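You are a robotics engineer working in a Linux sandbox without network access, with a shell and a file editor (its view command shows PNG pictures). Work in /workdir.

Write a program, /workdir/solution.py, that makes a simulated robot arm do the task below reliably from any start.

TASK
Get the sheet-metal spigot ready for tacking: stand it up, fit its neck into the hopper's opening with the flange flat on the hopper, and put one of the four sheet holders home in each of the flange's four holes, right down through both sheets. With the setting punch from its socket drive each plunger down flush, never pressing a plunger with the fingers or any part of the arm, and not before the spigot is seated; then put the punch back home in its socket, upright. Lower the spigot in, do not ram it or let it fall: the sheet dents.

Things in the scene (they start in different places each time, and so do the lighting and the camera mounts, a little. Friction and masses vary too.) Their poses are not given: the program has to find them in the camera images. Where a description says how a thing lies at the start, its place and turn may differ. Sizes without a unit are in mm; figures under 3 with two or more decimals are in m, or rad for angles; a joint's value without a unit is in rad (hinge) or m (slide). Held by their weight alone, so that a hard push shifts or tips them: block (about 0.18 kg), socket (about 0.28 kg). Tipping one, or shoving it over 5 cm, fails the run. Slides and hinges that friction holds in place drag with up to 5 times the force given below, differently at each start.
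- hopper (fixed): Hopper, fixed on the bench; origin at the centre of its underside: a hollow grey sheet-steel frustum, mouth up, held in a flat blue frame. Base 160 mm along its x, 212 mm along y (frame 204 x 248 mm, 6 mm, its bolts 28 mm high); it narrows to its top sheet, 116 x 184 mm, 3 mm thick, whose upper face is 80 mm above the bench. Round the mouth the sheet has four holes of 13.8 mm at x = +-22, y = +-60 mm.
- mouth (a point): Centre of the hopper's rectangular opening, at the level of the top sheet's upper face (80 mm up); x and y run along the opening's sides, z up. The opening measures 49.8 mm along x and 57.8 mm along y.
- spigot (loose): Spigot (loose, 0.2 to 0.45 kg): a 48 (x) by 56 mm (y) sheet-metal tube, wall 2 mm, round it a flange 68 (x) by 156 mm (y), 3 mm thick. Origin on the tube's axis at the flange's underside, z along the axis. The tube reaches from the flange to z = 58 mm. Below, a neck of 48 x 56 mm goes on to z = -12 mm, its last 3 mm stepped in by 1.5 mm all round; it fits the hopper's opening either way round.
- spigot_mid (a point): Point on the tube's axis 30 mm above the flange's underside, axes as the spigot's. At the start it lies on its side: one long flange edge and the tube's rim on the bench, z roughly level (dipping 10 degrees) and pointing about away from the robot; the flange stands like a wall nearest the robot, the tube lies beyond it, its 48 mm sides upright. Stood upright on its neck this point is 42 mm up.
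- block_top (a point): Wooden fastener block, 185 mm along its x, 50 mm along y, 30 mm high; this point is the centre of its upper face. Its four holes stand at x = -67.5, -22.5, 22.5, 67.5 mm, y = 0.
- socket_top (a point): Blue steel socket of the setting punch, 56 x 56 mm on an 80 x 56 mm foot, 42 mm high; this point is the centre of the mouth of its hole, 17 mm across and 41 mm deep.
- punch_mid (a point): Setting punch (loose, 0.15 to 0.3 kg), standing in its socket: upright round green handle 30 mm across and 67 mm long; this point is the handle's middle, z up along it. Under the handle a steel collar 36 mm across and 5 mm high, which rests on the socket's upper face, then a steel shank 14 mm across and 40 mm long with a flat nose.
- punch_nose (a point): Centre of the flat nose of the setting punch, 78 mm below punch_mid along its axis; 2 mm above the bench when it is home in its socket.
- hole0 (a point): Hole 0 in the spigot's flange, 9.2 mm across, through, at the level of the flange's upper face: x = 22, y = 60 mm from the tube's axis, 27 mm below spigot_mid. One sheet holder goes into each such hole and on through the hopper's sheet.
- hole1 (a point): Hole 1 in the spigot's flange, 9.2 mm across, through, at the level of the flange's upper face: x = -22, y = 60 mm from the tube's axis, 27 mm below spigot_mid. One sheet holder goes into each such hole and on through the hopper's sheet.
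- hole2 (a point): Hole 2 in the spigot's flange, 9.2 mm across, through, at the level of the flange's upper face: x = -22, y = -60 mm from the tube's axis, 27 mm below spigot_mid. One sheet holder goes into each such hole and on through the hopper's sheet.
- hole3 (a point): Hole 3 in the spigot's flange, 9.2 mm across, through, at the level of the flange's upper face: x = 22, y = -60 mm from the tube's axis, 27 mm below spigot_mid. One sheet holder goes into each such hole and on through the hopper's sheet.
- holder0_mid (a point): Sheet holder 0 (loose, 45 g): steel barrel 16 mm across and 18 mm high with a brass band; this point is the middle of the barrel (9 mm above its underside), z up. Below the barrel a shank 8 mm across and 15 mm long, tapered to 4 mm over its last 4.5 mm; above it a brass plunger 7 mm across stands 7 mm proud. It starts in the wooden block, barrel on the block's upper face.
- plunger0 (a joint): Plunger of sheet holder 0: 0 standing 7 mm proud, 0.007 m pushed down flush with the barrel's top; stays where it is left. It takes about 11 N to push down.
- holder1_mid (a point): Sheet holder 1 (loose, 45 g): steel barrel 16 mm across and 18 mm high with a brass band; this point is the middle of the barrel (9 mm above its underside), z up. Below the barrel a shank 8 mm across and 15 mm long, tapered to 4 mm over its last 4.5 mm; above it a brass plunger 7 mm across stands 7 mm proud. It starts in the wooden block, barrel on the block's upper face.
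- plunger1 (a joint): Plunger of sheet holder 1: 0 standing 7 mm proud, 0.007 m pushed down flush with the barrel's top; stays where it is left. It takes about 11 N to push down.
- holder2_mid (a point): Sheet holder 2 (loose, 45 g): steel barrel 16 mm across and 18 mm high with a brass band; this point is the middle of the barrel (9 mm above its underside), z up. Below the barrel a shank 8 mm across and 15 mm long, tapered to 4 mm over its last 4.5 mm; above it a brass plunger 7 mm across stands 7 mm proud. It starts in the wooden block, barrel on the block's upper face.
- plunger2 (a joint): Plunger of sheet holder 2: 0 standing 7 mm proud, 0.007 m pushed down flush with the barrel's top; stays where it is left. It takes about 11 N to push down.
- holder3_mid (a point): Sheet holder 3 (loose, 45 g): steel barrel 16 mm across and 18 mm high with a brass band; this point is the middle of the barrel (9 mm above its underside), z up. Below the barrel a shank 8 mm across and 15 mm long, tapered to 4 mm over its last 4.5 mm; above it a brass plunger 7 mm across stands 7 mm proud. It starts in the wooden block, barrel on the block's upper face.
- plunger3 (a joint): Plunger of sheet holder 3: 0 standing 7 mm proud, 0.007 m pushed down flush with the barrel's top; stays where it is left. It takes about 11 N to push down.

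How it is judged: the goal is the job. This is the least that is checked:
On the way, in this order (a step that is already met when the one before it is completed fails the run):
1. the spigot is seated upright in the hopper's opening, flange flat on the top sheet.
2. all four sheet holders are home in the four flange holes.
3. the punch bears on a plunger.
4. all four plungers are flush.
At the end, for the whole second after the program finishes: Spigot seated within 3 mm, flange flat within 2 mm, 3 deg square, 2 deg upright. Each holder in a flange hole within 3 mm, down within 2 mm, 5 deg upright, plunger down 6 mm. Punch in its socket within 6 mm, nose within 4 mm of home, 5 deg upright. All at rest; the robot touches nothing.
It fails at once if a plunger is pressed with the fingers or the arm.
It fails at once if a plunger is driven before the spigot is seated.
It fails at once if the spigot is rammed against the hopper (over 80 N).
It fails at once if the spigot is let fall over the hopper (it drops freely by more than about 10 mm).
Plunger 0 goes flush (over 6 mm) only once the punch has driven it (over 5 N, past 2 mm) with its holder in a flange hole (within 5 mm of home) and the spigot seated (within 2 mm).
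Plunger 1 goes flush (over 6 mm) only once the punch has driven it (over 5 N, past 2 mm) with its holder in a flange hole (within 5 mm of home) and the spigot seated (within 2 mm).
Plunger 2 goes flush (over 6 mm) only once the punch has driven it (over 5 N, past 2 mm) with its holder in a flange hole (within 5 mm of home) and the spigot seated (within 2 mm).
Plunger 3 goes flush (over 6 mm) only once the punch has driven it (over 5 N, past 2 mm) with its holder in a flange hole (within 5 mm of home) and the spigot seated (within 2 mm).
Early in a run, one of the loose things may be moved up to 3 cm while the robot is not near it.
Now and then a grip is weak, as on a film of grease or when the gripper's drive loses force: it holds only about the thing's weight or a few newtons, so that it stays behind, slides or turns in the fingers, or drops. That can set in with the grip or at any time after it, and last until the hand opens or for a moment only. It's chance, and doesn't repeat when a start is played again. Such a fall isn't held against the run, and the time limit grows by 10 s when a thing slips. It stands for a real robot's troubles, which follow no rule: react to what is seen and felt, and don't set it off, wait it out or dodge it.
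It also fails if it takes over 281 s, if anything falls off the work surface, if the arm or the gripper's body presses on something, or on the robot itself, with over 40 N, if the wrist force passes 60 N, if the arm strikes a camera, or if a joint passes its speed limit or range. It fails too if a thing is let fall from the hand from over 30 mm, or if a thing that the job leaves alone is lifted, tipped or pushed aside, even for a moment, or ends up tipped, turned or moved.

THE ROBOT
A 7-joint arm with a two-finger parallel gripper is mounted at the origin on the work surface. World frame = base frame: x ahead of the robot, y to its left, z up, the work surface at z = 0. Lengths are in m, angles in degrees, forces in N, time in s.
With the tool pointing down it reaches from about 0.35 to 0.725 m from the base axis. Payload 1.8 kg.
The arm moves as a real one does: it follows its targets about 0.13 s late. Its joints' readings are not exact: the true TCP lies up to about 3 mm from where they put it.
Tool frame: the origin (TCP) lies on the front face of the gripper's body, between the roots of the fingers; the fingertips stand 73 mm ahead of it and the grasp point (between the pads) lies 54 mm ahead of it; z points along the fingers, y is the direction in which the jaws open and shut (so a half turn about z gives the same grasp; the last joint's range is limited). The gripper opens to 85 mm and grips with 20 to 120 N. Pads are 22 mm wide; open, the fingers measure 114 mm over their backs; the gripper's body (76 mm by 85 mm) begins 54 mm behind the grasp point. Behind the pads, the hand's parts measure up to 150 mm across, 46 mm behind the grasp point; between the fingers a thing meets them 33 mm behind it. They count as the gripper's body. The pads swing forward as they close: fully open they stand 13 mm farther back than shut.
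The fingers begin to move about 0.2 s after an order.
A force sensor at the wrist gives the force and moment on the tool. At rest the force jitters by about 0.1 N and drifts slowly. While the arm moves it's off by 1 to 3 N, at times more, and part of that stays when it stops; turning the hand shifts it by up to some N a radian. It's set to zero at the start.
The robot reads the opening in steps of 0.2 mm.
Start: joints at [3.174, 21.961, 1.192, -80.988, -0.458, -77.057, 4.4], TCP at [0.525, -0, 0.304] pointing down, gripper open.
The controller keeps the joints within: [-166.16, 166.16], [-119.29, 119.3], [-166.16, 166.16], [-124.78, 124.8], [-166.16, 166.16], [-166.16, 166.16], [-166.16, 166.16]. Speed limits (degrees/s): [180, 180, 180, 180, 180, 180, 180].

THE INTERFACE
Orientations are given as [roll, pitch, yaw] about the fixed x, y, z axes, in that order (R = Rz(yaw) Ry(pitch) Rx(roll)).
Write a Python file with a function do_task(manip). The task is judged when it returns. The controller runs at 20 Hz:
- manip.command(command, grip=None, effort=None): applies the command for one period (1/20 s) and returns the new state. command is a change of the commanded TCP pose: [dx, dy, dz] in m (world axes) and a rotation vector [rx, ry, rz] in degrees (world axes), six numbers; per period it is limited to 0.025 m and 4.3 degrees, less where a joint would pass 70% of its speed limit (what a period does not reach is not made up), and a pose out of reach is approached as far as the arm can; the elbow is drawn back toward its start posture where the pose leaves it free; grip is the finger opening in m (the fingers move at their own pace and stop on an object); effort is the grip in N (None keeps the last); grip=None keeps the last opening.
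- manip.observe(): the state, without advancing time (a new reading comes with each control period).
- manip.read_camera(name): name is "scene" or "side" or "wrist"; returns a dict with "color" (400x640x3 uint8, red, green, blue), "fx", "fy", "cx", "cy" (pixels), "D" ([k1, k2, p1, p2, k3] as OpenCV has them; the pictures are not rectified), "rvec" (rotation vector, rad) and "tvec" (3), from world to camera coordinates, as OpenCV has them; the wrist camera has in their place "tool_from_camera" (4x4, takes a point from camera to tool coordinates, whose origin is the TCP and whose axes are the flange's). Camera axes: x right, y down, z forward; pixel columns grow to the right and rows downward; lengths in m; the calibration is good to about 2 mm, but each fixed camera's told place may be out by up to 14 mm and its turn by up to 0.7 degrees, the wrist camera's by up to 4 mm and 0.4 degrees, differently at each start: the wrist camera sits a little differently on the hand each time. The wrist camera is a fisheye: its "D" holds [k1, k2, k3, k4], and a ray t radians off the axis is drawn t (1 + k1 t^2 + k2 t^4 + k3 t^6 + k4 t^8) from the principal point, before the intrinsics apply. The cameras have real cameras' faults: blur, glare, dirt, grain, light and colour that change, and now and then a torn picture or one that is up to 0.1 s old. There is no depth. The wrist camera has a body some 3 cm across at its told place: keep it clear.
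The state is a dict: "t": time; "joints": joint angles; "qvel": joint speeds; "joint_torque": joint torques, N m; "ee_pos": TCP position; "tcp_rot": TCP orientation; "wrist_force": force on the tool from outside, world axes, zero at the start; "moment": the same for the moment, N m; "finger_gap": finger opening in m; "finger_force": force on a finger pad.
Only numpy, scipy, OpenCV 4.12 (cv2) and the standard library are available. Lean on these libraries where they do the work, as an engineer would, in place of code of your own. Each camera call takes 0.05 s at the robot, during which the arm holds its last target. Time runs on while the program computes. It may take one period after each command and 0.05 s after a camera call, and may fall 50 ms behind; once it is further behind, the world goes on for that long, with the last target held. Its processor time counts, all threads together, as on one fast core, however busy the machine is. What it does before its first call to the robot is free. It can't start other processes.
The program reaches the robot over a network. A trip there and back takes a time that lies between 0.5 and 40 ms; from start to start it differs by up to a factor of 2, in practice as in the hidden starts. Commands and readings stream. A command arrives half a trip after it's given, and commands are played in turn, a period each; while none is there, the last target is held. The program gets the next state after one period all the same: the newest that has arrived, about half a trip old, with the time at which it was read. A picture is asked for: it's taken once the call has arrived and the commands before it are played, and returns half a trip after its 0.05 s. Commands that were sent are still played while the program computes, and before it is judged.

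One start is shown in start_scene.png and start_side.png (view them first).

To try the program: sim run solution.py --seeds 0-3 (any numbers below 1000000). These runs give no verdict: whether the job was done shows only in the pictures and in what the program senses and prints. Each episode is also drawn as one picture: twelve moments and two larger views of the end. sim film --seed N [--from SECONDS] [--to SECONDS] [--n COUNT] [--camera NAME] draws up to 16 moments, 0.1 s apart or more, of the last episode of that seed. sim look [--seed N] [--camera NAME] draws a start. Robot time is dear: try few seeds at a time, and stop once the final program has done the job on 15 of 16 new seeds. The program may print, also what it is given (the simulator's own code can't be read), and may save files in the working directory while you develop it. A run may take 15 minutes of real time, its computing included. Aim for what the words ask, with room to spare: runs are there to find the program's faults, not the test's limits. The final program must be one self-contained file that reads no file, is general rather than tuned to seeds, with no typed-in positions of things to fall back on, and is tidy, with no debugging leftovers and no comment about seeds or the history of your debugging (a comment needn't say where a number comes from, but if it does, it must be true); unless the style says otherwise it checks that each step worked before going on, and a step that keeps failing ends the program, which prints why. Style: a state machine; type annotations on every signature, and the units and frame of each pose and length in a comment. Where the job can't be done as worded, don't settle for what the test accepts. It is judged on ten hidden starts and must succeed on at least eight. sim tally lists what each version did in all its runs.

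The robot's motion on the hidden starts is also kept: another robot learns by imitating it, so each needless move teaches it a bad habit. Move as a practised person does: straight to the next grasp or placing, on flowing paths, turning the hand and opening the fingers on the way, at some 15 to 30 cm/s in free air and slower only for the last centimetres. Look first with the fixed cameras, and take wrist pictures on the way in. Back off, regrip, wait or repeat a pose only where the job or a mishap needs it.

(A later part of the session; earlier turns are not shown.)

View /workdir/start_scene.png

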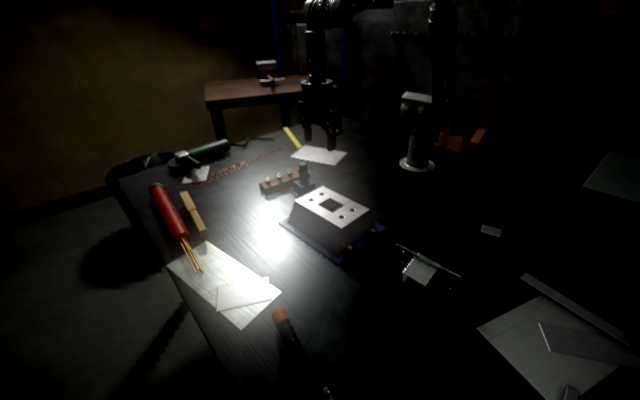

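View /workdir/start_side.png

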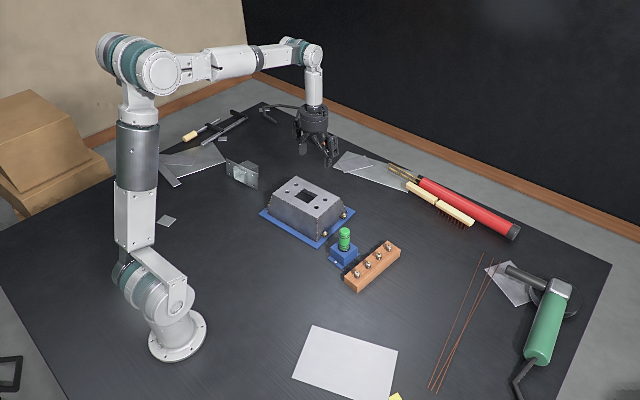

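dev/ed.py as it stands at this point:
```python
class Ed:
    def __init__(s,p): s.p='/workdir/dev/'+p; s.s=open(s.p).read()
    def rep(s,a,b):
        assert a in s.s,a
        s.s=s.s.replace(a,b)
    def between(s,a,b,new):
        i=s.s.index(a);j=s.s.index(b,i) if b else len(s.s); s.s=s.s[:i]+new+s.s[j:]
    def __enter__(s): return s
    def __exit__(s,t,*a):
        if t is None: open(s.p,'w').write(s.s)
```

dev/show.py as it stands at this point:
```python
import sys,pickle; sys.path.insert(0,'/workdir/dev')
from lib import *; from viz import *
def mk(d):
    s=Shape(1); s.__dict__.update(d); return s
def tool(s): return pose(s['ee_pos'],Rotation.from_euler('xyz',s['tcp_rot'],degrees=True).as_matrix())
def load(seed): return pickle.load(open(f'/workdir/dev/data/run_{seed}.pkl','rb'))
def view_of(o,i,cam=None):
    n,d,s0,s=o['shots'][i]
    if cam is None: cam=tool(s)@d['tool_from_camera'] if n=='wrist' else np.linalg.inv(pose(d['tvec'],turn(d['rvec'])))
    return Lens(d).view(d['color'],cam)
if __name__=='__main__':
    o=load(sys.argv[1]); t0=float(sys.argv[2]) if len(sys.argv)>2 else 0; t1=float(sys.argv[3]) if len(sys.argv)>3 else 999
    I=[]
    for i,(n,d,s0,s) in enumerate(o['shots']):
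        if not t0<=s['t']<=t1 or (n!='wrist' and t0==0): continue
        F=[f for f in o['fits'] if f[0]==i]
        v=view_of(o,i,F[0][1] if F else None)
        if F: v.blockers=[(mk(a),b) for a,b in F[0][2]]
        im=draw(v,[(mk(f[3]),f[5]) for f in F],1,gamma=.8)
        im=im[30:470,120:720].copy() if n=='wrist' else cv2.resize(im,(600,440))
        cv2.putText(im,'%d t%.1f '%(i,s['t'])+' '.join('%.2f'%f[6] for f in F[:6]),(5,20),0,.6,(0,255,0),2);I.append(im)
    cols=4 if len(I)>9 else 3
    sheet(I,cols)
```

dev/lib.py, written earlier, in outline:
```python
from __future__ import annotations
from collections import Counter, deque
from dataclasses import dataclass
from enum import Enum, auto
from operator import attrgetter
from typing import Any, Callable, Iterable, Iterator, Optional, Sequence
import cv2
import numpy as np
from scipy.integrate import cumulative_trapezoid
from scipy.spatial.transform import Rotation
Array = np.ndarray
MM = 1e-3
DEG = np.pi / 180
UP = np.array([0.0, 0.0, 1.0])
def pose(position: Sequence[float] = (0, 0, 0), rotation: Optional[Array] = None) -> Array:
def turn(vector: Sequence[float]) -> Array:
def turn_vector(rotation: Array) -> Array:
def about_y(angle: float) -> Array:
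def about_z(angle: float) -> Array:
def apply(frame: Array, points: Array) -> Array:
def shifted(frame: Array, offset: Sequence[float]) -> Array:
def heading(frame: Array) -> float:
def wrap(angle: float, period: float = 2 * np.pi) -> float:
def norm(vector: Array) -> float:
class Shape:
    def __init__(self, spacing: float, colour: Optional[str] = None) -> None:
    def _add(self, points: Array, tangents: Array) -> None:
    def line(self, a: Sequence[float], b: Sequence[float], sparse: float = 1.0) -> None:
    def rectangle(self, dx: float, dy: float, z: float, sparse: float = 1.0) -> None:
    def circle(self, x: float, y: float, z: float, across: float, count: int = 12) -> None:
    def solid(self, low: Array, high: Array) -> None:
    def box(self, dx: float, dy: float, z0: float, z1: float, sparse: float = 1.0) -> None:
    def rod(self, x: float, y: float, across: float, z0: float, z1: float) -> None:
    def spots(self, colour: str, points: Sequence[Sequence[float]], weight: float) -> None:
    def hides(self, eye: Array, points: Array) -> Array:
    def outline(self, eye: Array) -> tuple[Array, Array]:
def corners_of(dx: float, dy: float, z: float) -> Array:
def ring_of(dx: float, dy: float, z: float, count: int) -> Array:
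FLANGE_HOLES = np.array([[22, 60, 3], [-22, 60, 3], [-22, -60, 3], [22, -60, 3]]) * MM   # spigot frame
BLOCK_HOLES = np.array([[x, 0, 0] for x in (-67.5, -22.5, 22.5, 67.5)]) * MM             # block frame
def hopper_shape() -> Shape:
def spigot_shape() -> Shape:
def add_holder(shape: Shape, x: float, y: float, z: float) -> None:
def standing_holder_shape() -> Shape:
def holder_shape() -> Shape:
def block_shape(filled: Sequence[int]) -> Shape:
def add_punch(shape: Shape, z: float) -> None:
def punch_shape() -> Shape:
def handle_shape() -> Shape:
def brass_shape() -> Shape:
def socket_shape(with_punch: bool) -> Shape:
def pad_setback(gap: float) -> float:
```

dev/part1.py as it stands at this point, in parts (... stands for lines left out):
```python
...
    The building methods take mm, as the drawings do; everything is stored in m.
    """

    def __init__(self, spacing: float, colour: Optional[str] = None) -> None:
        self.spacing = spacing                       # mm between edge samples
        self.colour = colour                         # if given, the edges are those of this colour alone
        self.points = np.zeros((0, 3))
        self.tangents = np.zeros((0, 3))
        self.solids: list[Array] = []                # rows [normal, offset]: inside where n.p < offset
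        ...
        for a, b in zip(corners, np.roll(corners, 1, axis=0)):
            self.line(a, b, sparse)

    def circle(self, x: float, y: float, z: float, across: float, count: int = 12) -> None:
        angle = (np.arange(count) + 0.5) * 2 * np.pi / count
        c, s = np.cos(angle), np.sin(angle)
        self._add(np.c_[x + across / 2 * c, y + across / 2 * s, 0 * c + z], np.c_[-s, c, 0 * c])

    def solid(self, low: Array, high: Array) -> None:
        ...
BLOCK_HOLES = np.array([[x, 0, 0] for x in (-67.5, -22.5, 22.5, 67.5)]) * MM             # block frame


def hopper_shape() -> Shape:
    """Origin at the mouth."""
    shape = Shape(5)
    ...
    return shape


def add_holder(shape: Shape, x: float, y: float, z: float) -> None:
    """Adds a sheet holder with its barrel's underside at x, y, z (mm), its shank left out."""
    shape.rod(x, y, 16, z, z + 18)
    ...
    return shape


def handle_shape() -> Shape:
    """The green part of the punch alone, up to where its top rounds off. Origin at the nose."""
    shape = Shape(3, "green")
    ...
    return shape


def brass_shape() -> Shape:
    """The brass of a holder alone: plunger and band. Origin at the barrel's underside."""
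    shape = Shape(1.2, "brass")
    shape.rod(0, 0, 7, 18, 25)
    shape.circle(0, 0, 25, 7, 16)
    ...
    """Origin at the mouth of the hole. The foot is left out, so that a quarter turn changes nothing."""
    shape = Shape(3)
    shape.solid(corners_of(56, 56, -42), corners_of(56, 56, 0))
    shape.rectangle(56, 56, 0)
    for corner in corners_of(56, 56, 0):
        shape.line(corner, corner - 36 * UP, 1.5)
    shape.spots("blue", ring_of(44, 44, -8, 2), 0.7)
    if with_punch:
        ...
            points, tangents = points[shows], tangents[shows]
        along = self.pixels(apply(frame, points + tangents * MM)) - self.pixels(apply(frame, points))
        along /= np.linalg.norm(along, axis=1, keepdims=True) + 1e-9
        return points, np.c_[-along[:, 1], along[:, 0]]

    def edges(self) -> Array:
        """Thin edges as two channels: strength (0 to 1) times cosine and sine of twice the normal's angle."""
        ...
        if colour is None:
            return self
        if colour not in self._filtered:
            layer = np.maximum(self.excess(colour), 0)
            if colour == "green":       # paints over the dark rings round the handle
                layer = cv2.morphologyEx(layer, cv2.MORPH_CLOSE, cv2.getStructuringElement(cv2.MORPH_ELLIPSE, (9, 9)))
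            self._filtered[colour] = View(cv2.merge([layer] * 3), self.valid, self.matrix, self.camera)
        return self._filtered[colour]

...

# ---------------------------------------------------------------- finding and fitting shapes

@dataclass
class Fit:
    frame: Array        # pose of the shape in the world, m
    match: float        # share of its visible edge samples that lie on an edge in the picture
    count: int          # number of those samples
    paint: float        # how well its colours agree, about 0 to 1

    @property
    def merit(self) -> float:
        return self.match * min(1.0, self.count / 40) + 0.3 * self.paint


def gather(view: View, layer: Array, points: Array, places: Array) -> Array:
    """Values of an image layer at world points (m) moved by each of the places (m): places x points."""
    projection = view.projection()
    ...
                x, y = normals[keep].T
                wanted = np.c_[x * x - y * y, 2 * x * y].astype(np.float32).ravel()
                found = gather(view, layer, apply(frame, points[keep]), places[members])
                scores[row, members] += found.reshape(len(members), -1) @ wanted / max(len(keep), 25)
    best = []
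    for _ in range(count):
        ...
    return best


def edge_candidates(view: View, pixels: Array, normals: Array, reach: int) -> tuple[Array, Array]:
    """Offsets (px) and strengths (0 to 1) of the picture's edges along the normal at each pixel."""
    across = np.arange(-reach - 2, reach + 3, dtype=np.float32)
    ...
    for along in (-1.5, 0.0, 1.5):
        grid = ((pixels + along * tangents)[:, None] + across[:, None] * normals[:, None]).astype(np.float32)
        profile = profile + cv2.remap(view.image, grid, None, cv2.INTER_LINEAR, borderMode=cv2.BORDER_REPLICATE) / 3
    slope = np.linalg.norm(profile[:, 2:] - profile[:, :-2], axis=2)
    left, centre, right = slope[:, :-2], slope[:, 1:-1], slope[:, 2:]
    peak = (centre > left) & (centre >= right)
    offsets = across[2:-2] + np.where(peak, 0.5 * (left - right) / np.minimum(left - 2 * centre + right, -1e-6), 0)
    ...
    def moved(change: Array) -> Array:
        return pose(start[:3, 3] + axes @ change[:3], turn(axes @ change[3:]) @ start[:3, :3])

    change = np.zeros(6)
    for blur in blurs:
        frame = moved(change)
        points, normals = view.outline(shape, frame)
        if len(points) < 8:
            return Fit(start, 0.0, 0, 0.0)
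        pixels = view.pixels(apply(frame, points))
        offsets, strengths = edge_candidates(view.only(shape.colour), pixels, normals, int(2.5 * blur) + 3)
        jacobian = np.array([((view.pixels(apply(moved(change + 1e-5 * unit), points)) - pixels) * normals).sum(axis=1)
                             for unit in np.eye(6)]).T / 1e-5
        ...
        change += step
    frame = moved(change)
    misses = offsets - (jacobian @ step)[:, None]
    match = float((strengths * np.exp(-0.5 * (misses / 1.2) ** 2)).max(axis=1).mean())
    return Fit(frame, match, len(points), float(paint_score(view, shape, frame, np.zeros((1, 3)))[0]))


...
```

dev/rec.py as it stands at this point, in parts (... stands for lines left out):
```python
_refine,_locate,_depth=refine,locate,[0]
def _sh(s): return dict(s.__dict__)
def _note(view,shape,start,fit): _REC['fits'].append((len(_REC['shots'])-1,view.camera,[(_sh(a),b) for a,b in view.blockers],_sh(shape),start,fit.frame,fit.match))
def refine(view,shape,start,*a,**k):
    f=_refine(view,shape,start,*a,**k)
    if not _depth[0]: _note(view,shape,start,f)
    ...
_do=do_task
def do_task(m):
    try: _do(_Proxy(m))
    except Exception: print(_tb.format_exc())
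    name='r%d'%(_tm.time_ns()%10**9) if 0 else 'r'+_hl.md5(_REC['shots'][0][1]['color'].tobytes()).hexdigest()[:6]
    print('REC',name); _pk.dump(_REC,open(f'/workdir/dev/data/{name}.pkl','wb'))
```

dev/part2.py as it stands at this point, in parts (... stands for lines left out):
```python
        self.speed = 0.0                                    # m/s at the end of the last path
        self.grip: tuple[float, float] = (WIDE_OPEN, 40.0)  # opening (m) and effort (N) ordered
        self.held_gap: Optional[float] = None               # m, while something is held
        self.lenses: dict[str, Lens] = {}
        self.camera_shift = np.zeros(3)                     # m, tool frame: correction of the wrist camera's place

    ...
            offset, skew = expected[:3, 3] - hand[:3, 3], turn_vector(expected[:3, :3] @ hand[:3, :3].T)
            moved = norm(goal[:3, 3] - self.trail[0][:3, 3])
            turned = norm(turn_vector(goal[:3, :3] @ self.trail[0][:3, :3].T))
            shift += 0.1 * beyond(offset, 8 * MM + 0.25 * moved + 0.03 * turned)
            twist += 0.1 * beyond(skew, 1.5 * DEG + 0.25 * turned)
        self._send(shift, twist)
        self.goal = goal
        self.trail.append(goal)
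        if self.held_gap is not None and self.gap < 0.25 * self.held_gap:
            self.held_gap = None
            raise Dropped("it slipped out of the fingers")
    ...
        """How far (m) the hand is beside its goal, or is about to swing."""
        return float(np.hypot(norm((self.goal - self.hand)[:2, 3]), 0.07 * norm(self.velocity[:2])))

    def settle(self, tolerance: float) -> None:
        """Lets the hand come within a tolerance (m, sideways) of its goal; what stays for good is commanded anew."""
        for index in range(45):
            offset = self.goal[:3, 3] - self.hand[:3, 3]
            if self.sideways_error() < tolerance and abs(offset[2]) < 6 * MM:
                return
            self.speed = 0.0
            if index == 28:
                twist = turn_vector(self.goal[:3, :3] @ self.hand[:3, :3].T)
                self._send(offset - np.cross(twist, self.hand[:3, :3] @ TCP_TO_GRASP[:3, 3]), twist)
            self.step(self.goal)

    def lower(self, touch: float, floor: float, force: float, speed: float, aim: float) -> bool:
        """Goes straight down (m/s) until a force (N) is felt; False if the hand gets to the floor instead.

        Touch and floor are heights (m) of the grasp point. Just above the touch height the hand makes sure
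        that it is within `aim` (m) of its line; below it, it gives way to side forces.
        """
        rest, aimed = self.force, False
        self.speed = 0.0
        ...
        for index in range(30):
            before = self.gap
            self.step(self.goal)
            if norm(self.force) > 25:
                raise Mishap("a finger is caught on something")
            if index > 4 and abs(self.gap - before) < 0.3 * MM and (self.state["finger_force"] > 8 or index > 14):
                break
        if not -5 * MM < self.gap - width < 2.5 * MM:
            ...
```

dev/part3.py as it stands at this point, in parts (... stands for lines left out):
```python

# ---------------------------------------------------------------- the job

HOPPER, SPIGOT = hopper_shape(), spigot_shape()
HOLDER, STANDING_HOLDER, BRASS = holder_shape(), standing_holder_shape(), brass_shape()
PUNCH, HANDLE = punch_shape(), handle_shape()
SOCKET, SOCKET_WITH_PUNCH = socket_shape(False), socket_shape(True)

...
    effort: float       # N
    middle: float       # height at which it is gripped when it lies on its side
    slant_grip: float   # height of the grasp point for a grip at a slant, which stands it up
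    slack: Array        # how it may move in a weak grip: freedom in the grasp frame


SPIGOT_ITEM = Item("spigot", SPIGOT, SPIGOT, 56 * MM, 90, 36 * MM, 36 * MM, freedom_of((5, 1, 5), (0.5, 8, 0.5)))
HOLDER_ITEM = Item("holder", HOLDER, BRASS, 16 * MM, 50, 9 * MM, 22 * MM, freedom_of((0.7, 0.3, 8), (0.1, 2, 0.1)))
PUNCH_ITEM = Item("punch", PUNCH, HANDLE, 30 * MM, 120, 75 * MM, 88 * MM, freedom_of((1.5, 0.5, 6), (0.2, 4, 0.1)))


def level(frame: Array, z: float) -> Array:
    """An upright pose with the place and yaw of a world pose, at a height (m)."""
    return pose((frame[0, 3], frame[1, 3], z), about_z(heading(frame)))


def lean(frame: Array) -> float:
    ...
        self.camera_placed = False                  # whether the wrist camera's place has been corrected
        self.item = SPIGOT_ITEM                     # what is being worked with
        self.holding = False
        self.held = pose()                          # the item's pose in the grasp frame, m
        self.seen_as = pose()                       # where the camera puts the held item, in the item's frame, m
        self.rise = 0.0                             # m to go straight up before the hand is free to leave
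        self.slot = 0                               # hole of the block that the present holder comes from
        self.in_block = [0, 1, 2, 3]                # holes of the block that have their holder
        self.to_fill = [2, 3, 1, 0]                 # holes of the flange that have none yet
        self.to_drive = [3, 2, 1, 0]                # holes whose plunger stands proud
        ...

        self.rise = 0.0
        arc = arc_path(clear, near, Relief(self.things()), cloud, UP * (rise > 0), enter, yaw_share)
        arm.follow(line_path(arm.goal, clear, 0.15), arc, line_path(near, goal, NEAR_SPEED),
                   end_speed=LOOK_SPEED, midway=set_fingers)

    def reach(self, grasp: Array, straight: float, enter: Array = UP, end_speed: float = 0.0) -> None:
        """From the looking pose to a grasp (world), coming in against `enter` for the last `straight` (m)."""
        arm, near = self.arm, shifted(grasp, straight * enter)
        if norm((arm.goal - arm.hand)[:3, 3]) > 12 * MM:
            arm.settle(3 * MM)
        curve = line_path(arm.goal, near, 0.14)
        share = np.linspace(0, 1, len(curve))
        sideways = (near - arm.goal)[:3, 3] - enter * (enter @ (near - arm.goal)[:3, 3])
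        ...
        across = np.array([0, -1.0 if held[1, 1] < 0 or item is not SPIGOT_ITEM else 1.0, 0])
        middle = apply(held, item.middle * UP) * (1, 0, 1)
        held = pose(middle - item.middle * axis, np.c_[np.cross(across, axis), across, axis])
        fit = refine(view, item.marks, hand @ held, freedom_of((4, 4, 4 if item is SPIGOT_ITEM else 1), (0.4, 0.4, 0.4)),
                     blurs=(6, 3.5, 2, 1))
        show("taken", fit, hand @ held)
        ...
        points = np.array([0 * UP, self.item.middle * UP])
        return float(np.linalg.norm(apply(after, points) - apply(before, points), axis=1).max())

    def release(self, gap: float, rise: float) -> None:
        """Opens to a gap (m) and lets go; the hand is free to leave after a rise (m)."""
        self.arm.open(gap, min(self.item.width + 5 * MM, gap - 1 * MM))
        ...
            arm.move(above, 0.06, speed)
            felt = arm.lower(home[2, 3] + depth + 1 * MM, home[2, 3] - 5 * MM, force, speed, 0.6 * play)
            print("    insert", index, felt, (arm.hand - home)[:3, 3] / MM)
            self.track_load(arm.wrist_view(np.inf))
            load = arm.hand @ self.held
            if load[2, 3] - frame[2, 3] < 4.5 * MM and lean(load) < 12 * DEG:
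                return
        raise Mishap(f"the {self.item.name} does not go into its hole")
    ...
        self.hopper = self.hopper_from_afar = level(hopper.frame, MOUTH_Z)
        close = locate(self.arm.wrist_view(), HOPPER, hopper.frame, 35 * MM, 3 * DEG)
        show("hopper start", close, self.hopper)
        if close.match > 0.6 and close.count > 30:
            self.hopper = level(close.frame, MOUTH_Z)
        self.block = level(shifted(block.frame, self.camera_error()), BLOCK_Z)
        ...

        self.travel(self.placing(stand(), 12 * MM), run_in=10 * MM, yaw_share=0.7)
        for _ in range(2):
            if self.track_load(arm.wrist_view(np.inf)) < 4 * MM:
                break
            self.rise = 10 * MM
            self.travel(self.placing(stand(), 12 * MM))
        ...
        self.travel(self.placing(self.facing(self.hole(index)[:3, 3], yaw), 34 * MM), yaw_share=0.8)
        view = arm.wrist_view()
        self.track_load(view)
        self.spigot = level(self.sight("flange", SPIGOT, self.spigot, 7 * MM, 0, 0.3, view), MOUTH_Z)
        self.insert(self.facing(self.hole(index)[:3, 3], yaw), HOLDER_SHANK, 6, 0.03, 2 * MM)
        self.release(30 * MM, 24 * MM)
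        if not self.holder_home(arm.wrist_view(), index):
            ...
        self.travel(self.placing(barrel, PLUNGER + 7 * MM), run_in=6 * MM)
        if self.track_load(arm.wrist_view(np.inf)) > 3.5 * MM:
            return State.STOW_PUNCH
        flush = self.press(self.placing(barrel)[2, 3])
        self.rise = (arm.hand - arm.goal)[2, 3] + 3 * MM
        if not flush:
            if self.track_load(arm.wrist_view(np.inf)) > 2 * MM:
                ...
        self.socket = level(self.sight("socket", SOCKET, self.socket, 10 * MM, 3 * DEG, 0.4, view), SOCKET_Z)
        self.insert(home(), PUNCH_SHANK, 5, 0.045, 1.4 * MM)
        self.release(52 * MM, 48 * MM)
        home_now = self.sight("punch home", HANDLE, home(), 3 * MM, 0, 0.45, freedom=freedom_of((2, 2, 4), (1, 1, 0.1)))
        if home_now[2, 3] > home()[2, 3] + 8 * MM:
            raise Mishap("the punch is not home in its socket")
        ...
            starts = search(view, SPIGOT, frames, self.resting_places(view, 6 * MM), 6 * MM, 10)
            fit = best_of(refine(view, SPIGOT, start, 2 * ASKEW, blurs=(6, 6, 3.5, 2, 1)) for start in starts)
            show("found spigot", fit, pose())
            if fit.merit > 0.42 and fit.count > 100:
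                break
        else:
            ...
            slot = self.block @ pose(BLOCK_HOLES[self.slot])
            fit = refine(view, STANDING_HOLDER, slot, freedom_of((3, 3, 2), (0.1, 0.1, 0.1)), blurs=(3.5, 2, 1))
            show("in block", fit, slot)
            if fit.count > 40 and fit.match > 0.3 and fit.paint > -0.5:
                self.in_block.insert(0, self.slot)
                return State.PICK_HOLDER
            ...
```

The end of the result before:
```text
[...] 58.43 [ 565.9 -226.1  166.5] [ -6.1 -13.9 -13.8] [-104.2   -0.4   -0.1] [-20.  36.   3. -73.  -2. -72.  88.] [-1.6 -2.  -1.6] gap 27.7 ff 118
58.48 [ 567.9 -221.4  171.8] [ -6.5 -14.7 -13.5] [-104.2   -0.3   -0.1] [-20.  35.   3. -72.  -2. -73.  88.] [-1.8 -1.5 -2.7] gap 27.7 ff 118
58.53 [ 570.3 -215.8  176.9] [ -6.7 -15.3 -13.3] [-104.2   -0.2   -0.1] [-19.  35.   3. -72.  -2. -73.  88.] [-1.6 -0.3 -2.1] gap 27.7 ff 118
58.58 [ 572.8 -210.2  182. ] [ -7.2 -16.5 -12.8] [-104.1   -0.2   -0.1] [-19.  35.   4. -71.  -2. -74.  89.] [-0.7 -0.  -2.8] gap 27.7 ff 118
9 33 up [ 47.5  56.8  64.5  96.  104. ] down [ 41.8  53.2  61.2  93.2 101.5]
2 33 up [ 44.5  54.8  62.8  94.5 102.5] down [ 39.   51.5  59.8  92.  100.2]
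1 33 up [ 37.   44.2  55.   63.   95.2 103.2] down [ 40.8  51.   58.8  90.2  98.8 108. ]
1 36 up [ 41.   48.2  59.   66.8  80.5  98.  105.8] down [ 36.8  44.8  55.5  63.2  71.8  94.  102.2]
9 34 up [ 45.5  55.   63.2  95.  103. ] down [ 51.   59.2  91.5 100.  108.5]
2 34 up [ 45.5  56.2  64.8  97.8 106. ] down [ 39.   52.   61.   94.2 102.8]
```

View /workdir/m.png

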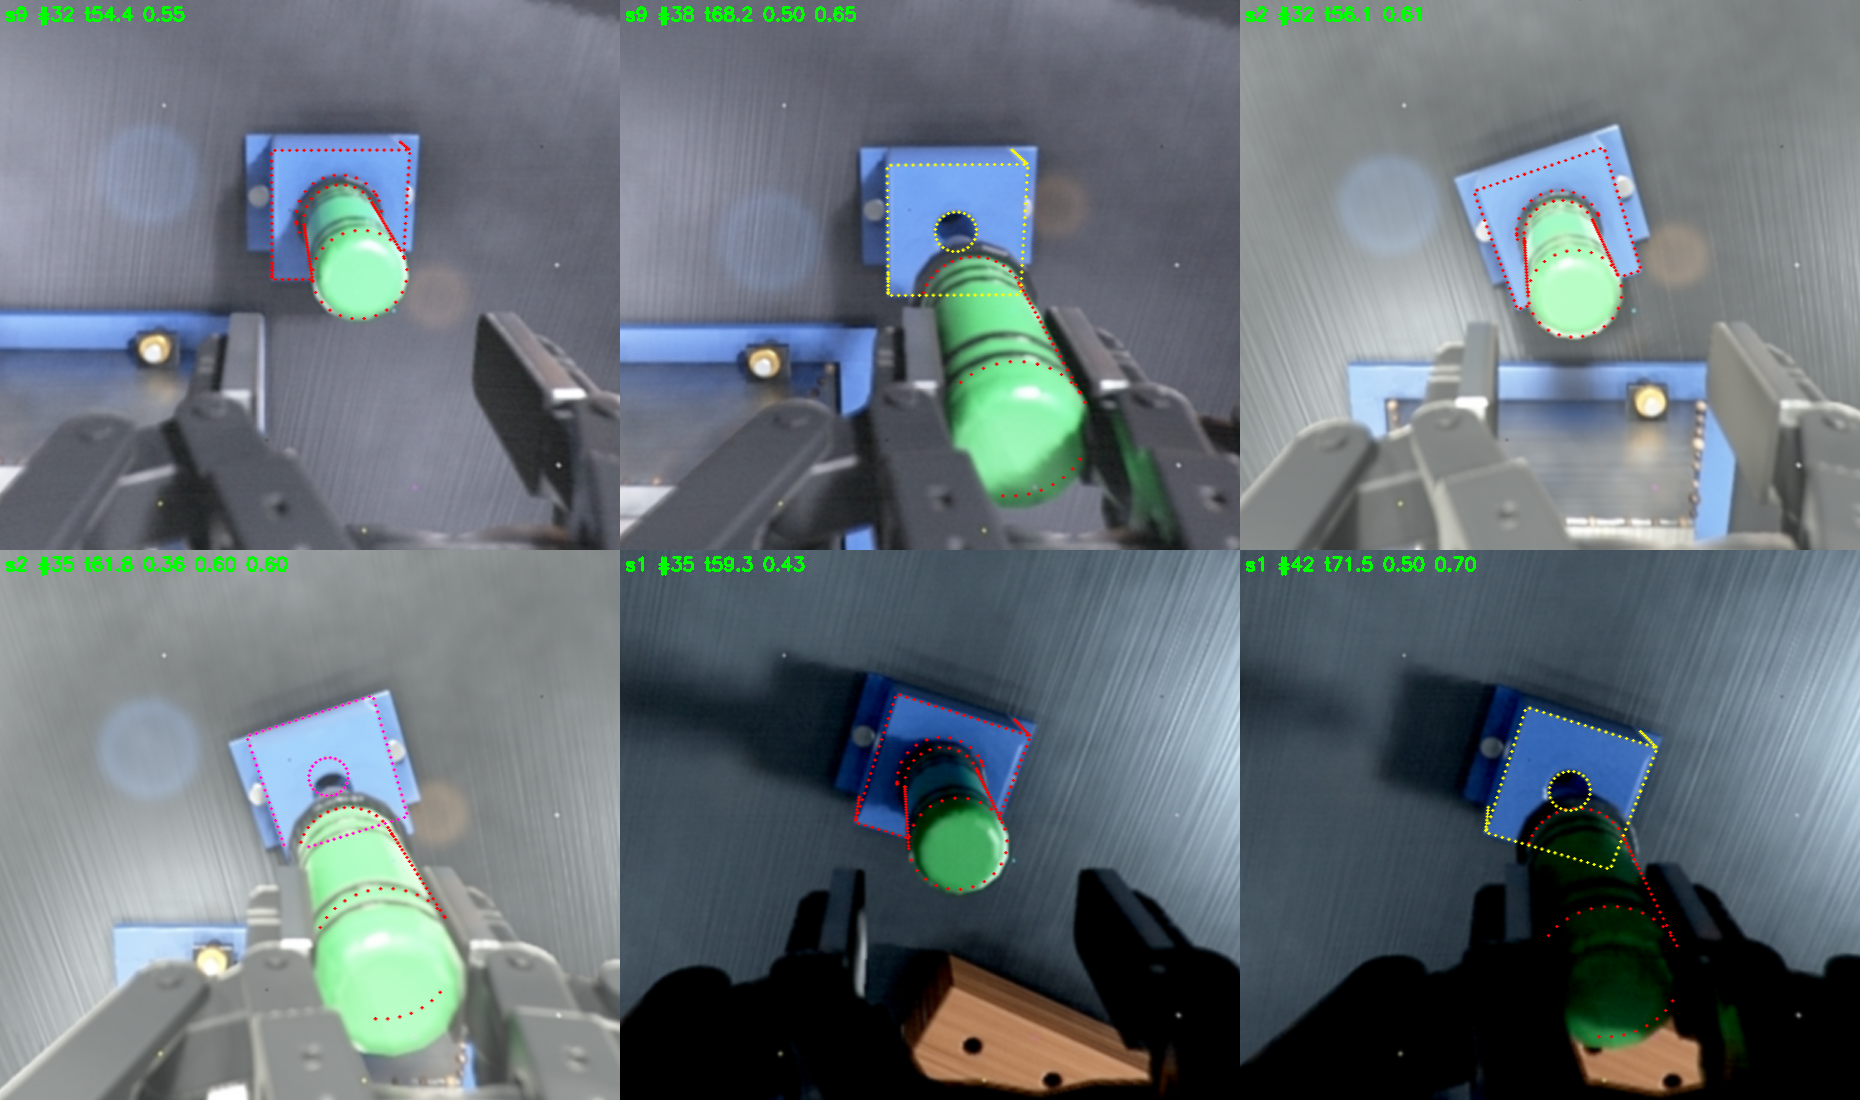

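```bash
cd /workdir/dev; python3 - <<'E'
from ed import Ed
with Ed('part1.py') as e:
    e.rep('''    def __init__(self, spacing: float, colour: Optional[str] = None) -> None:
        self.spacing = spacing                       # mm between edge samples
        self.colour = colour                         # if given, the edges are those of this colour alone
''','''    def __init__(self, spacing: float, enough: int = 30, colour: Optional[str] = None, signed: bool = False) -> None:
        self.spacing = spacing                       # mm between edge samples
        self.enough = enough                         # samples that have to show for a fit to count in full
        self.colour = colour                         # if given, the edges are those of this colour alone
        self.signed = signed                         # whether an edge's direction tells which side is the lighter
''')
    e.rep('''across: float, count: int = 12) -> None:
        angle = (np.arange(count) + 0.5) * 2 * np.pi / count
        c, s = np.cos(angle), np.sin(angle)
        self._add(np.c_[x + across / 2 * c, y + across / 2 * s, 0 * c + z], np.c_[-s, c, 0 * c])''','''across: float, count: int = 12, sense: int = 1) -> None:
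        angle = (np.arange(count) + 0.5) * 2 * np.pi / count
        c, s = np.cos(angle), np.sin(angle)
        self._add(np.c_[x + across / 2 * c, y + across / 2 * s, 0 * c + z], sense * np.c_[-s, c, 0 * c])''')
    e.between('def hopper_shape','def add_holder','''def add_hopper(shape: Shape) -> None:
    """Adds the outside of the hopper, its mouth at the origin."""
    shape.solid(corners_of(160, 212, -80), corners_of(116, 184, 0))
    shape.rectangle(116, 184, 0, 7.5 / shape.spacing)
    shape.solid(corners_of(204, 248, -80), corners_of(204, 248, -74))
    shape.rectangle(204, 248, -75, 12.5 / shape.spacing)


def hopper_shape() -> Shape:
    """Origin at the mouth."""
    shape = Shape(5, 40)
    add_hopper(shape)
    shape.rectangle(49.8, 57.8, 0, 0.7)
    for x, y, _ in FLANGE_HOLES / MM:
        shape.circle(x, y, 0, 13.8)
    shape.spots("blue", ring_of(184, 232, -74, 6), 1.5)
    shape.spots("blue", np.vstack([ring_of(80, 140, 0, 2), ring_of(250, 294, -80, 4)]), -1.0)
    return shape


def spigot_shape(seated: bool) -> Shape:
    """Origin on the axis at the flange's underside. Seated, it has the hopper with it, which shows in any glare."""
    shape = Shape(4, 60 if seated else 110)
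    shape.box(68, 156, 0, 3, 1.5)
    shape.box(48, 56, 3, 58)
    shape.rectangle(44, 52, 58, 1.5)
    for x, y, z in FLANGE_HOLES / MM:
        shape.circle(x, y, z, 9.2, 16)
    if seated:
        add_hopper(shape)
    else:
        shape.box(48, 56, -10, 0, 1.5)
    return shape


''')
    e.between('def handle_shape','def brass_shape','''def rings_shape() -> Shape:
    """The lower end of the punch's handle and the four dark rings round it. Origin at the nose."""
    shape = Shape(3, 60, signed=True)
    shape.rod(0, 0, 29.4, 45, 109)
    shape.rods.clear()
    shape.circle(0, 0, 45, 29.6, 36)
    for z in (53, 61, 93, 101):
        shape.circle(0, 0, z - 1.5, 29.6, 28, -1)
        shape.circle(0, 0, z + 1.5, 29.6, 28)
    return shape


''')
    e.rep('Shape(1.2, "brass")','Shape(1.2, colour="brass")')
    e.rep('''    shape.rectangle(56, 56, 0)
''','''    shape.rectangle(56, 56, 0)
    shape.rectangle(56, 56, -42, 2)
''')
    e.between('''            layer = np.maximum(self.excess''','''            self._filtered[colour] =''','''            layer = np.maximum(self.excess(colour), 0)
''')
    e.rep('''        return points, np.c_[-along[:, 1], along[:, 0]]
''','''        # Edges that fall on one another in the picture count once.
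        cells = np.c_[np.floor(self.pixels(apply(frame, points)) / 2.5), np.rint(np.abs(along[:, :1]))] @ (1, 1e4, 1e8)
        single = np.sort(np.unique(cells, return_index=True)[1])
        return points[single], np.c_[-along[single, 1], along[single, 0]]
''')
    e.between("@dataclass\nclass Fit","def gather",'''@dataclass
class Fit:
    frame: Array        # pose of the shape in the world, m
    match: float        # share of its edge samples that lie on an edge in the picture; less if few of them show
    paint: float        # how well its colours agree, about 0 to 1
    count: int = 0

    @property
    def merit(self) -> float:
        return self.match + 0.3 * self.paint


''')
    e.rep("normals: Array, reach: int) ->","normals: Array, reach: int, signed: bool) ->")
    e.rep('''    slope = np.linalg.norm(profile[:, 2:] - profile[:, :-2], axis=2)
''','''    rise = profile[:, 2:] - profile[:, :-2]
    slope = np.linalg.norm(np.maximum(rise, 0) if signed else rise, axis=2)
''')
    e.rep("int(2.5 * blur) + 3)","int(2.5 * blur) + 3, shape.signed)")
    e.between("def refine(","    change = np.zeros(6)",'''def refine(view: View, shape: Shape, start: Array, freedom: Array, blurs: Sequence[float] = (3.5, 2.0, 1.0),
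           pivot: Optional[Array] = None) -> Fit:
    """Pulls a shape's edges onto the picture's, from a starting pose (world, m).

    The freedom says how far the pose may be expected to move along (m) and about (rad) the axes of the pivot,
    a world pose that defaults to the world's axes at the shape's origin. The blurs are the tolerances (px) of
    the successive passes.
    """
    pivot = pose(start[:3, 3]) if pivot is None else pivot
    relative = np.linalg.inv(pivot) @ start

    def moved(change: Array) -> Array:
        return pivot @ pose(change[:3], turn(change[3:])) @ relative

''')
    e.rep("Fit(start, 0.0, 0, 0.0)","Fit(start, 0.0, 0.0)")
    e.rep('''.max(axis=1).mean())
    return Fit(frame, match, len(points), float(paint_score(view, shape, frame, np.zeros((1, 3)))[0]))''','''.max(axis=1).sum() / max(len(points), shape.enough))
    return Fit(frame, match, float(paint_score(view, shape, frame, np.zeros((1, 3)))[0]), len(points))''')
    e.rep("@ wanted / max(len(keep), 25)","@ wanted / max(len(keep), min(110, shape.enough))")
with Ed('part2.py') as e:
    e.rep('''        self._send(shift, twist)
        self.goal = goal
        self.trail.append(goal)
''','''        force = norm(self.force)
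        self._send(shift, twist)
        self.goal = goal
        self.trail.append(goal)
        if norm(self.force) > max(self.force_limit, force + 0.5):
            raise Mishap("the hand is pressing too hard on something")
''')
    e.rep("        self.lenses: dict","        self.force_limit = 25.0                             # N at the wrist\n        self.lenses: dict")
    e.rep('''            if norm(self.force) > 25:
                raise Mishap("a finger is caught on something")
''','')
    e.between("    def settle(","    def lower(",'''    def settle(self, tolerance: float) -> None:
        """Gives the hand a moment to come within a tolerance (m, sideways) of its goal."""
        for _ in range(30):
            if self.sideways_error() < tolerance and abs((self.goal - self.hand)[2, 3]) < 6 * MM:
                return
            self.speed = 0.0
            self.step(self.goal)

    def make_up(self) -> None:
        """In free air, after a move that the controller could not follow: commands anew what is still missing."""
        self.settle(1 * MM)
        old, new = backed(self.hand, TCP_TO_GRASP[2, 3]), backed(self.goal, TCP_TO_GRASP[2, 3])
        if norm((self.goal - self.hand)[:3, 3]) > 2.5 * MM:
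            self._send((new - old)[:3, 3], turn_vector(new[:3, :3] @ old[:3, :3].T))
            self.settle(1 * MM)
        self.fell_behind = False

''')
    e.rep('''            shift += 0.1 * beyond(offset, 8 * MM + 0.25 * moved + 0.03 * turned)
            twist += 0.1 * beyond(skew, 1.5 * DEG + 0.25 * turned)
''','''            offset = beyond(offset, 10 * MM + 0.25 * moved + 0.03 * turned)
            skew = beyond(skew, 2 * DEG + 0.25 * turned)
            shift, twist = shift + 0.1 * offset, twist + 0.1 * skew
            self.fell_behind |= bool(offset.any() or skew.any())
''')
    e.rep("        self.lenses: dict","        self.fell_behind = False                            # whether a move has lost part of its commands\n        self.lenses: dict")
with Ed('part3.py') as e:
    e.rep("HOPPER, SPIGOT = hopper_shape(), spigot_shape()","HOPPER, SPIGOT, ASSEMBLY = hopper_shape(), spigot_shape(False), spigot_shape(True)")
    e.rep("PUNCH, HANDLE = punch_shape(), handle_shape()","PUNCH, RINGS = punch_shape(), rings_shape()")
    e.rep("PUNCH, HANDLE, 30","PUNCH, RINGS, 30")
    e.rep("freedom_of((1.5, 0.5, 6), (0.2, 4, 0.1))","freedom_of((0.15, 0.3, 6), (0.1, 4, 0.1))")
    e.rep("freedom_of((0.7, 0.3, 8), (0.1, 2, 0.1))","freedom_of((0.3, 0.3, 8), (0.1, 1, 0.1))")
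    e.rep("freedom_of((5, 1, 5), (0.5, 8, 0.5))","freedom_of((5, 3, 5), (0.5, 8, 0.5))")
    e.rep('''        arm.follow(line_path(arm.goal, clear, 0.15), arc, line_path(near, goal, NEAR_SPEED),
                   end_speed=LOOK_SPEED, midway=set_fingers)
''','''        lift = line_path(arm.goal, clear, 0.15)
        lift[lift[:, 2] < lift[0, 2] + 5 * MM, 6] = 0.035      # the joints break loose unevenly when they reverse
        arm.follow(lift, arc, line_path(near, goal, NEAR_SPEED), end_speed=LOOK_SPEED, midway=set_fingers)
        if arm.fell_behind:
            print("    FELL BEHIND")
            arm.make_up()
''')
    e.rep('''        if norm((arm.goal - arm.hand)[:3, 3]) > 12 * MM:
            arm.settle(3 * MM)
        curve''','''        curve''')
    e.between("        fit = refine(view, item.marks, hand @ held, freedom_of((4","    def release(",'''        fit = refine(view, item.marks, hand @ held, freedom_of((4, 4, 4 if item is SPIGOT_ITEM else 0.1), (0.3, 0.3, 0.3)),
                     (6, 3.5, 2, 1))
        show("taken", fit, hand @ held)
        offset = apply(np.linalg.inv(hand) @ fit.frame, item.middle * UP) - middle
        if fit.match > 0.35 and item is not SPIGOT_ITEM and abs(offset[0]) < 4 * MM:
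            held[0, 3] += offset[0] / 2
        elif fit.match > 0.35 and item is SPIGOT_ITEM and lean(frame) < 1 * DEG:
            held[0, 3] += offset[0]
            if not self.camera_placed:
                # The tube is midway between the fingers and stands on the bench: that places the wrist camera.
                arm.camera_shift, self.camera_placed = -offset * (0, 1, 1), True
                print("    camera", arm.camera_shift / MM)
                fit.frame = shifted(fit.frame, hand[:3, :3] @ arm.camera_shift)
        self.holding, self.held = True, held
        self.seen_as = np.linalg.inv(hand @ held) @ fit.frame if fit.match > 0.35 else pose()

    def track_load(self, view: View) -> float:
        """Checks how the load sits in the hand and takes note if it has slipped; returns by how much (m)."""
        item, hand = self.item, hand_of(view)
        expected = hand @ self.held @ self.seen_as
        fit = refine(view, item.marks, expected, item.slack, pivot=hand)
        show("load", fit, expected)
        if fit.match < 0.8 * item.usual_match or self.slip(expected, fit.frame) > item.noticed:
            # It can only have slid, mostly up or down, and turned about the jaws' axis.
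            frames = [pose(rotation=turn(hand[:3, 1] * pitch)) @ shifted(expected, -hand[:3, 3])
                      for pitch in 2 * item.slack[4] * np.arange(-4, 4.1, 0.4)]
            places = [hand[:3, 3] + x * hand[:3, 0] - z * UP for x in item.slack[0] * np.arange(-2, 2.1, 0.5)
                      for z in np.arange(-14, 32, 1.5) * MM]
            starts = search(view, item.marks, frames, np.array(places), 2 * MM, 4)
            other = best_of(refine(view, item.marks, start, item.slack, pivot=hand) for start in starts)
            show("wide", other, expected)
            fit = other if other.merit > fit.merit + 0.1 else fit
        slip = self.slip(expected, fit.frame)
        if fit.match < 0.75 * item.usual_match or slip < item.noticed:
            return 0.0
        self.held = np.linalg.inv(hand) @ fit.frame @ np.linalg.inv(self.seen_as)
        print("    SLIP", slip / MM)
        return slip

    def slip(self, before: Array, after: Array) -> float:
        """The most that the item's origin or its middle has moved (m) between two poses."""
        points = np.array([0 * UP, self.item.middle * UP])
        return float(np.linalg.norm(apply(after, points) - apply(before, points), axis=1).max())

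''')
    e.rep('''in the grasp frame


''','''in the grasp frame
    noticed: float      # the least slip that the camera tells from its own errors
    usual_match: float  # of its marks, when they are where they are thought to be


''')
    e.between("SPIGOT_ITEM = ","def level",'''SPIGOT_ITEM = Item("spigot", SPIGOT, SPIGOT, 56 * MM, 90, 36 * MM, 36 * MM,
                   freedom_of((5, 3, 5), (0.5, 8, 0.5)), 2.5 * MM, 0.55)
HOLDER_ITEM = Item("holder", HOLDER, BRASS, 16 * MM, 50, 9 * MM, 22 * MM,
                   freedom_of((0.3, 0.3, 8), (0.1, 1, 0.1)), 3 * MM, 0.42)
PUNCH_ITEM = Item("punch", PUNCH, RINGS, 30 * MM, 120, 75 * MM, 88 * MM,
                  freedom_of((0.15, 0.3, 6), (0.1, 4, 0.1)), 1.5 * MM, 0.6)


''')
    e.rep('''            self.track_load(arm.wrist_view(np.inf))
            load = arm.hand @ self.held
''','''            if not felt or abs((arm.hand - home)[2, 3]) > 3 * MM:
                self.track_load(arm.wrist_view(np.inf))
            load = arm.hand @ self.held
''')
    e.rep('''        self.spigot = level(self.sight("flange", SPIGOT, self.spigot, 7 * MM, 0, 0.3, view), MOUTH_Z)
''','''        both = self.sight("flange", ASSEMBLY, self.spigot, 7 * MM, 0, 0.3, view)
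        alone = refine(view, SPIGOT, both, freedom_of((0.7, 0.7, 0.3), (0.1, 0.1, 0.2)), (2, 1))
        show("alone", alone, both)
        self.spigot = level(alone.frame, MOUTH_Z)
''')
    e.rep("close.match > 0.6 and close.count > 30","close.match > 0.6")
    e.rep("fit.merit > 0.42 and fit.count > 100","fit.match > 0.45")
    e.rep("fit.count > 40 and fit.match > 0.3","fit.match > 0.3")
    e.rep('"punch home", HANDLE,','"punch home", RINGS,')
    e.rep("home(), 3 * MM, 0, 0.45, freedom=freedom_of((2, 2, 4), (1, 1, 0.1)))","home(), 3 * MM, 0, 0.3, freedom=freedom_of((2, 2, 2), (0.3, 0.3, 0.1)))")
    e.rep('''        flush = self.press(self.placing(barrel)[2, 3])
''','''        arm.force_limit = PRESS_LIMIT + 1.5
        flush = self.press(self.placing(barrel)[2, 3])
''')
    e.rep('''        if arm.fell_behind:''','''        arm.force_limit = 25.0
        if arm.fell_behind:''')
with Ed('rec.py') as e:
    e.rep("    except Exception: print","    except BaseException: print")
E
cat part1.py part2.py part3.py > lib.py
cat > t7.py <<'E'
from show import *
import lib
np.set_printoptions(suppress=True,precision=1,linewidth=170)
def getview(o,i):
    F=[f for f in o['fits'] if f[0]==i]
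    if not F: return None,None
    v=view_of(o,i,F[0][1]);v.blockers=[(mk(a),b) for a,b in F[0][2][:1]];return v,F
for sd,ids in ((9,range(33,39)),(2,range(33,37)),(1,(36,37,38,39,40,41,42))):
    o=load(sd);ref=None
    for i in ids:
        v,F=getview(o,i)
        if v is None: continue
        hand=hand_of(v)
        if ref is None:
            held=np.linalg.inv(hand)@F[0][4];f=refine(v,RINGS,hand@held,freedom_of((4,4,.1),(.3,.3,.3)),(6,3.5,2,1));show('%d taken'%sd,f,hand@held);ref=np.linalg.inv(hand)@f.frame
        f=refine(v,RINGS,hand@ref,PUNCH_ITEM.slack,pivot=hand);show('  %d'%i,f,hand@ref)
for sd in (0,1,2,9):
    o=load(sd)
    for f in o['fits']:
        if len(f[3]['points'])==len(SPIGOT.points) and abs(f[4][2,3]-.08)<1e-6 and len(f[2])==2 and len(f[2][1][0]['points'])<200:
            v=view_of(o,f[0],f[1]);v.blockers=[(mk(a),b) for a,b in f[2]]
            a=locate(v,ASSEMBLY,f[4],.007,0);b=refine(v,SPIGOT,a.frame,freedom_of((0.7, 0.7, 0.3), (0.1, 0.1, 0.2)), (2, 1))
            show('%d %d both'%(sd,f[0]),a,f[5]);show('        alone',b,a.frame)
E
python3 t7.py
```

```text
    9 taken [ 0.8 -0.9  0. ] [-0.2 -0.1  0. ] m0.52 n100 p0.00
      33 [ 0.1 -0.3  0. ] [-0.2 -0.   0. ] m0.51 n104 p0.00
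      34 [ 0.1 -0.1 -0.4] [-0.1 -0.  -0. ] m0.48 n103 p0.00
      35 [ 0.  -0.2 -0.3] [-0.2 -0.   0. ] m0.49 n98 p0.00
      36 [-0.  -0.2 -0.1] [-0.1 -0.  -0. ] m0.50 n100 p0.00
      37 [ 0.  -0.1 -0.2] [-0.1 -0.   0. ] m0.49 n101 p0.00
      38 [ 0.1 -0.3 -0.2] [-0.2 -0.  -0. ] m0.52 n103 p0.00
    2 taken [ 0.  -1.9  0. ] [-0.4  0.1  0. ] m0.55 n104 p0.00
      33 [-0.2 -0.8 -0. ] [-0.5  0.1  0. ] m0.55 n103 p0.00
      34 [-0.1 -0.4 -0.6] [-0.2  0.1 -0. ] m0.54 n103 p0.00
      35 [-0.1 -0.7 -0.1] [-0.5  0.1  0. ] m0.53 n103 p0.00
      36 [-0.1 -0.5  0.1] [-0.3  0.1  0. ] m0.55 n102 p0.00
    1 taken [ 0.5  0.4 -0. ] [ 0.1  0.  -0. ] m0.50 n98 p0.00
      36 [-0.1  0.3 -0. ] [ 0.2  0.1 -0. ] m0.48 n103 p0.00
      37 [ 2.1 -7.   1.6] [-4.7 -1.3 -0. ] m0.45 n104 p0.00
      38 [-0.4  0.8  4. ] [0.4 0.1 0. ] m0.49 n100 p0.00
      39 [ 2.1 -7.   1.8] [-4.7 -1.3 -0. ] m0.46 n104 p0.00
      40 [-0.4  0.9  4.1] [0.5 0.1 0. ] m0.52 n100 p0.00
      41 [ 2.  -7.   1.6] [-4.7 -1.3 -0. ] m0.42 n104 p0.00
      42 [ 2.1 -7.4  1.7] [-4.9 -1.4 -0. ] m0.40 n105 p0.00
    0 24 both [-0.1 -1.3  2.3] [ 0.1 -0.  -0.8] m0.55 n131 p0.00
            alone [ 0.5  0.2 -0. ] [0. 0. 0.] m0.20 n75 p0.00
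    0 29 both [-7.8 -9.5  4.1] [0.1 0.  7. ] m0.46 n129 p0.00
            alone [ 0.7 -0.5 -0.1] [ 0.  -0.   0.1] m0.17 n78 p0.00
    0 30 both [ 0.5 -1.2  2.9] [ 0.2 -0.  -1.4] m0.47 n127 p0.00
            alone [ 0.3 -0.3 -0.1] [ 0. -0.  0.] m0.14 n78 p0.00
    0 31 both [ 0.  -0.9  2.7] [ 0.2  0.  -1.2] m0.47 n127 p0.00
            alone [ 0.8 -0.3 -0.1] [ 0.  -0.   0.1] m0.15 n76 p0.00
    0 32 both [ 0.2 -0.7  1.1] [ 0.2  0.1 -0.9] m0.49 n124 p0.00
            alone [ 0.6 -0.1 -0. ] [ 0.  -0.   0.1] m0.18 n75 p0.00
    0 33 both [ 0.1 -0.7  2.2] [ 0.2 -0.  -1.2] m0.47 n128 p0.00
            alone [ 0.4 -0.3 -0. ] [ 0.  -0.   0.1] m0.15 n79 p0.00
    0 34 both [-0.  -0.5  1.8] [ 0.2  0.  -1. ] m0.49 n125 p0.00
            alone [ 0.8 -0.5 -0.1] [ 0.  -0.   0.1] m0.16 n75 p0.00
    0 35 both [  1.6 -14.6   0.7] [-0.  -0.  -4.2] m0.44 n127 p0.00
            alone [ 0.7 -0.1 -0. ] [-0.  -0.   0.1] m0.12 n76 p0.00
    0 36 both [ 0.3 -1.2  2.6] [ 0.2 -0.  -1.4] m0.48 n125 p0.00
            alone [ 0.2 -0.2 -0. ] [ 0. -0.  0.] m0.14 n78 p0.00
    0 37 both [ 0.2 -0.9  2.7] [ 0.2 -0.  -1.4] m0.48 n125 p0.00
            alone [ 0.8 -0.5 -0.1] [ 0.  -0.   0.1] m0.14 n77 p0.00
    0 38 both [0.9 0.6 1.6] [ 0.1  0.  -1.8] m0.47 n123 p0.00
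            alone [ 0.6 -0.5 -0.1] [ 0. -0.  0.] m0.15 n72 p0.00
    0 39 both [ 0.4 -1.1  2.5] [ 0.2 -0.  -1.5] m0.48 n124 p0.00
            alone [ 0.5 -0.3 -0.1] [ 0. -0.  0.] m0.13 n74 p0.00
    0 40 both [ 1.  -2.1  4. ] [ 0.2  0.  -1.7] m0.41 n127 p0.00
            alone [ 0.2 -0.2 -0.1] [ 0. -0.  0.] m0.08 n75 p0.00
    1 14 both [ 0.1  0.5 -1.2] [ 0.1  0.  -0.1] m0.80 n113 p0.00
            alone [-0.   0.1  0. ] [-0. -0.  0.] m0.48 n65 p0.00
    1 19 both [-1.   0.2 -1. ] [0.2 0.3 0.1] m0.63 n121 p0.00
            alone [ 0.5  0.1 -0. ] [0. 0. 0.] m0.43 n71 p0.00
    1 24 both [-0.2  0.   0.3] [ 0.1  0.2 -0.3] m0.73 n207 p0.00
            alone [ 0.1 -0.1 -0.1] [-0.  -0.   0.1] m0.76 n160 p0.00
    1 29 both [-0.2  0.   1.2] [-0.   0.2 -0.4] m0.60 n227 p0.00
            alone [ 0.1 -0.  -0.1] [-0.  -0.   0.2] m0.56 n185 p0.00
    2 14 both [-0.8 -0.3  1.7] [-0.1  0.2  0.3] m0.76 n116 p0.00
            alone [ 0.3 -0.2 -0.1] [0. 0. 0.] m0.46 n64 p0.00
    2 19 both [-0.3 -0.5  2. ] [-0.2  0.1  0.2] m0.69 n126 p0.00
            alone [ 0.3 -0.1 -0. ] [ 0. -0. -0.] m0.42 n80 p0.00
    2 24 both [-0.5  0.2 -0.2] [ 0.2  0.5 -0. ] m0.63 n208 p0.00
            alone [ 0.2 -0.  -0.1] [ 0.  -0.1 -0.1] m0.65 n161 p0.00
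    2 29 both [-0.1  0.2  0.1] [ 0.2  0.2 -0.1] m0.60 n227 p0.00
            alone [ 0. -0.  0.] [ 0.  0. -0.] m0.57 n179 p0.00
    9 14 both [-0.2 -0.3  1.2] [-0.2  0.1  0.1] m0.77 n128 p0.00
            alone [ 0.1 -0.3 -0.1] [ 0. -0.  0.] m0.49 n71 p0.00
    9 19 both [-0.4 -0.4  0.6] [-0.2  0.1  0.4] m0.70 n128 p0.00
            alone [ 0.2  0.1 -0.1] [ 0.  0. -0.] m0.44 n77 p0.00
    9 24 both [-0.1 -0.   0.4] [ 0.   0.1 -0.1] m0.72 n198 p0.00
            alone [ 0.  -0.  -0.1] [-0.  0.  0.] m0.69 n150 p0.00
    9 29 both [-0.1  0.1  0.3] [ 0.1  0.2 -0.1] m0.62 n232 p0.00
            alone [ 0.  -0.  -0.1] [-0. -0.  0.] m0.58 n188 p0.00
```

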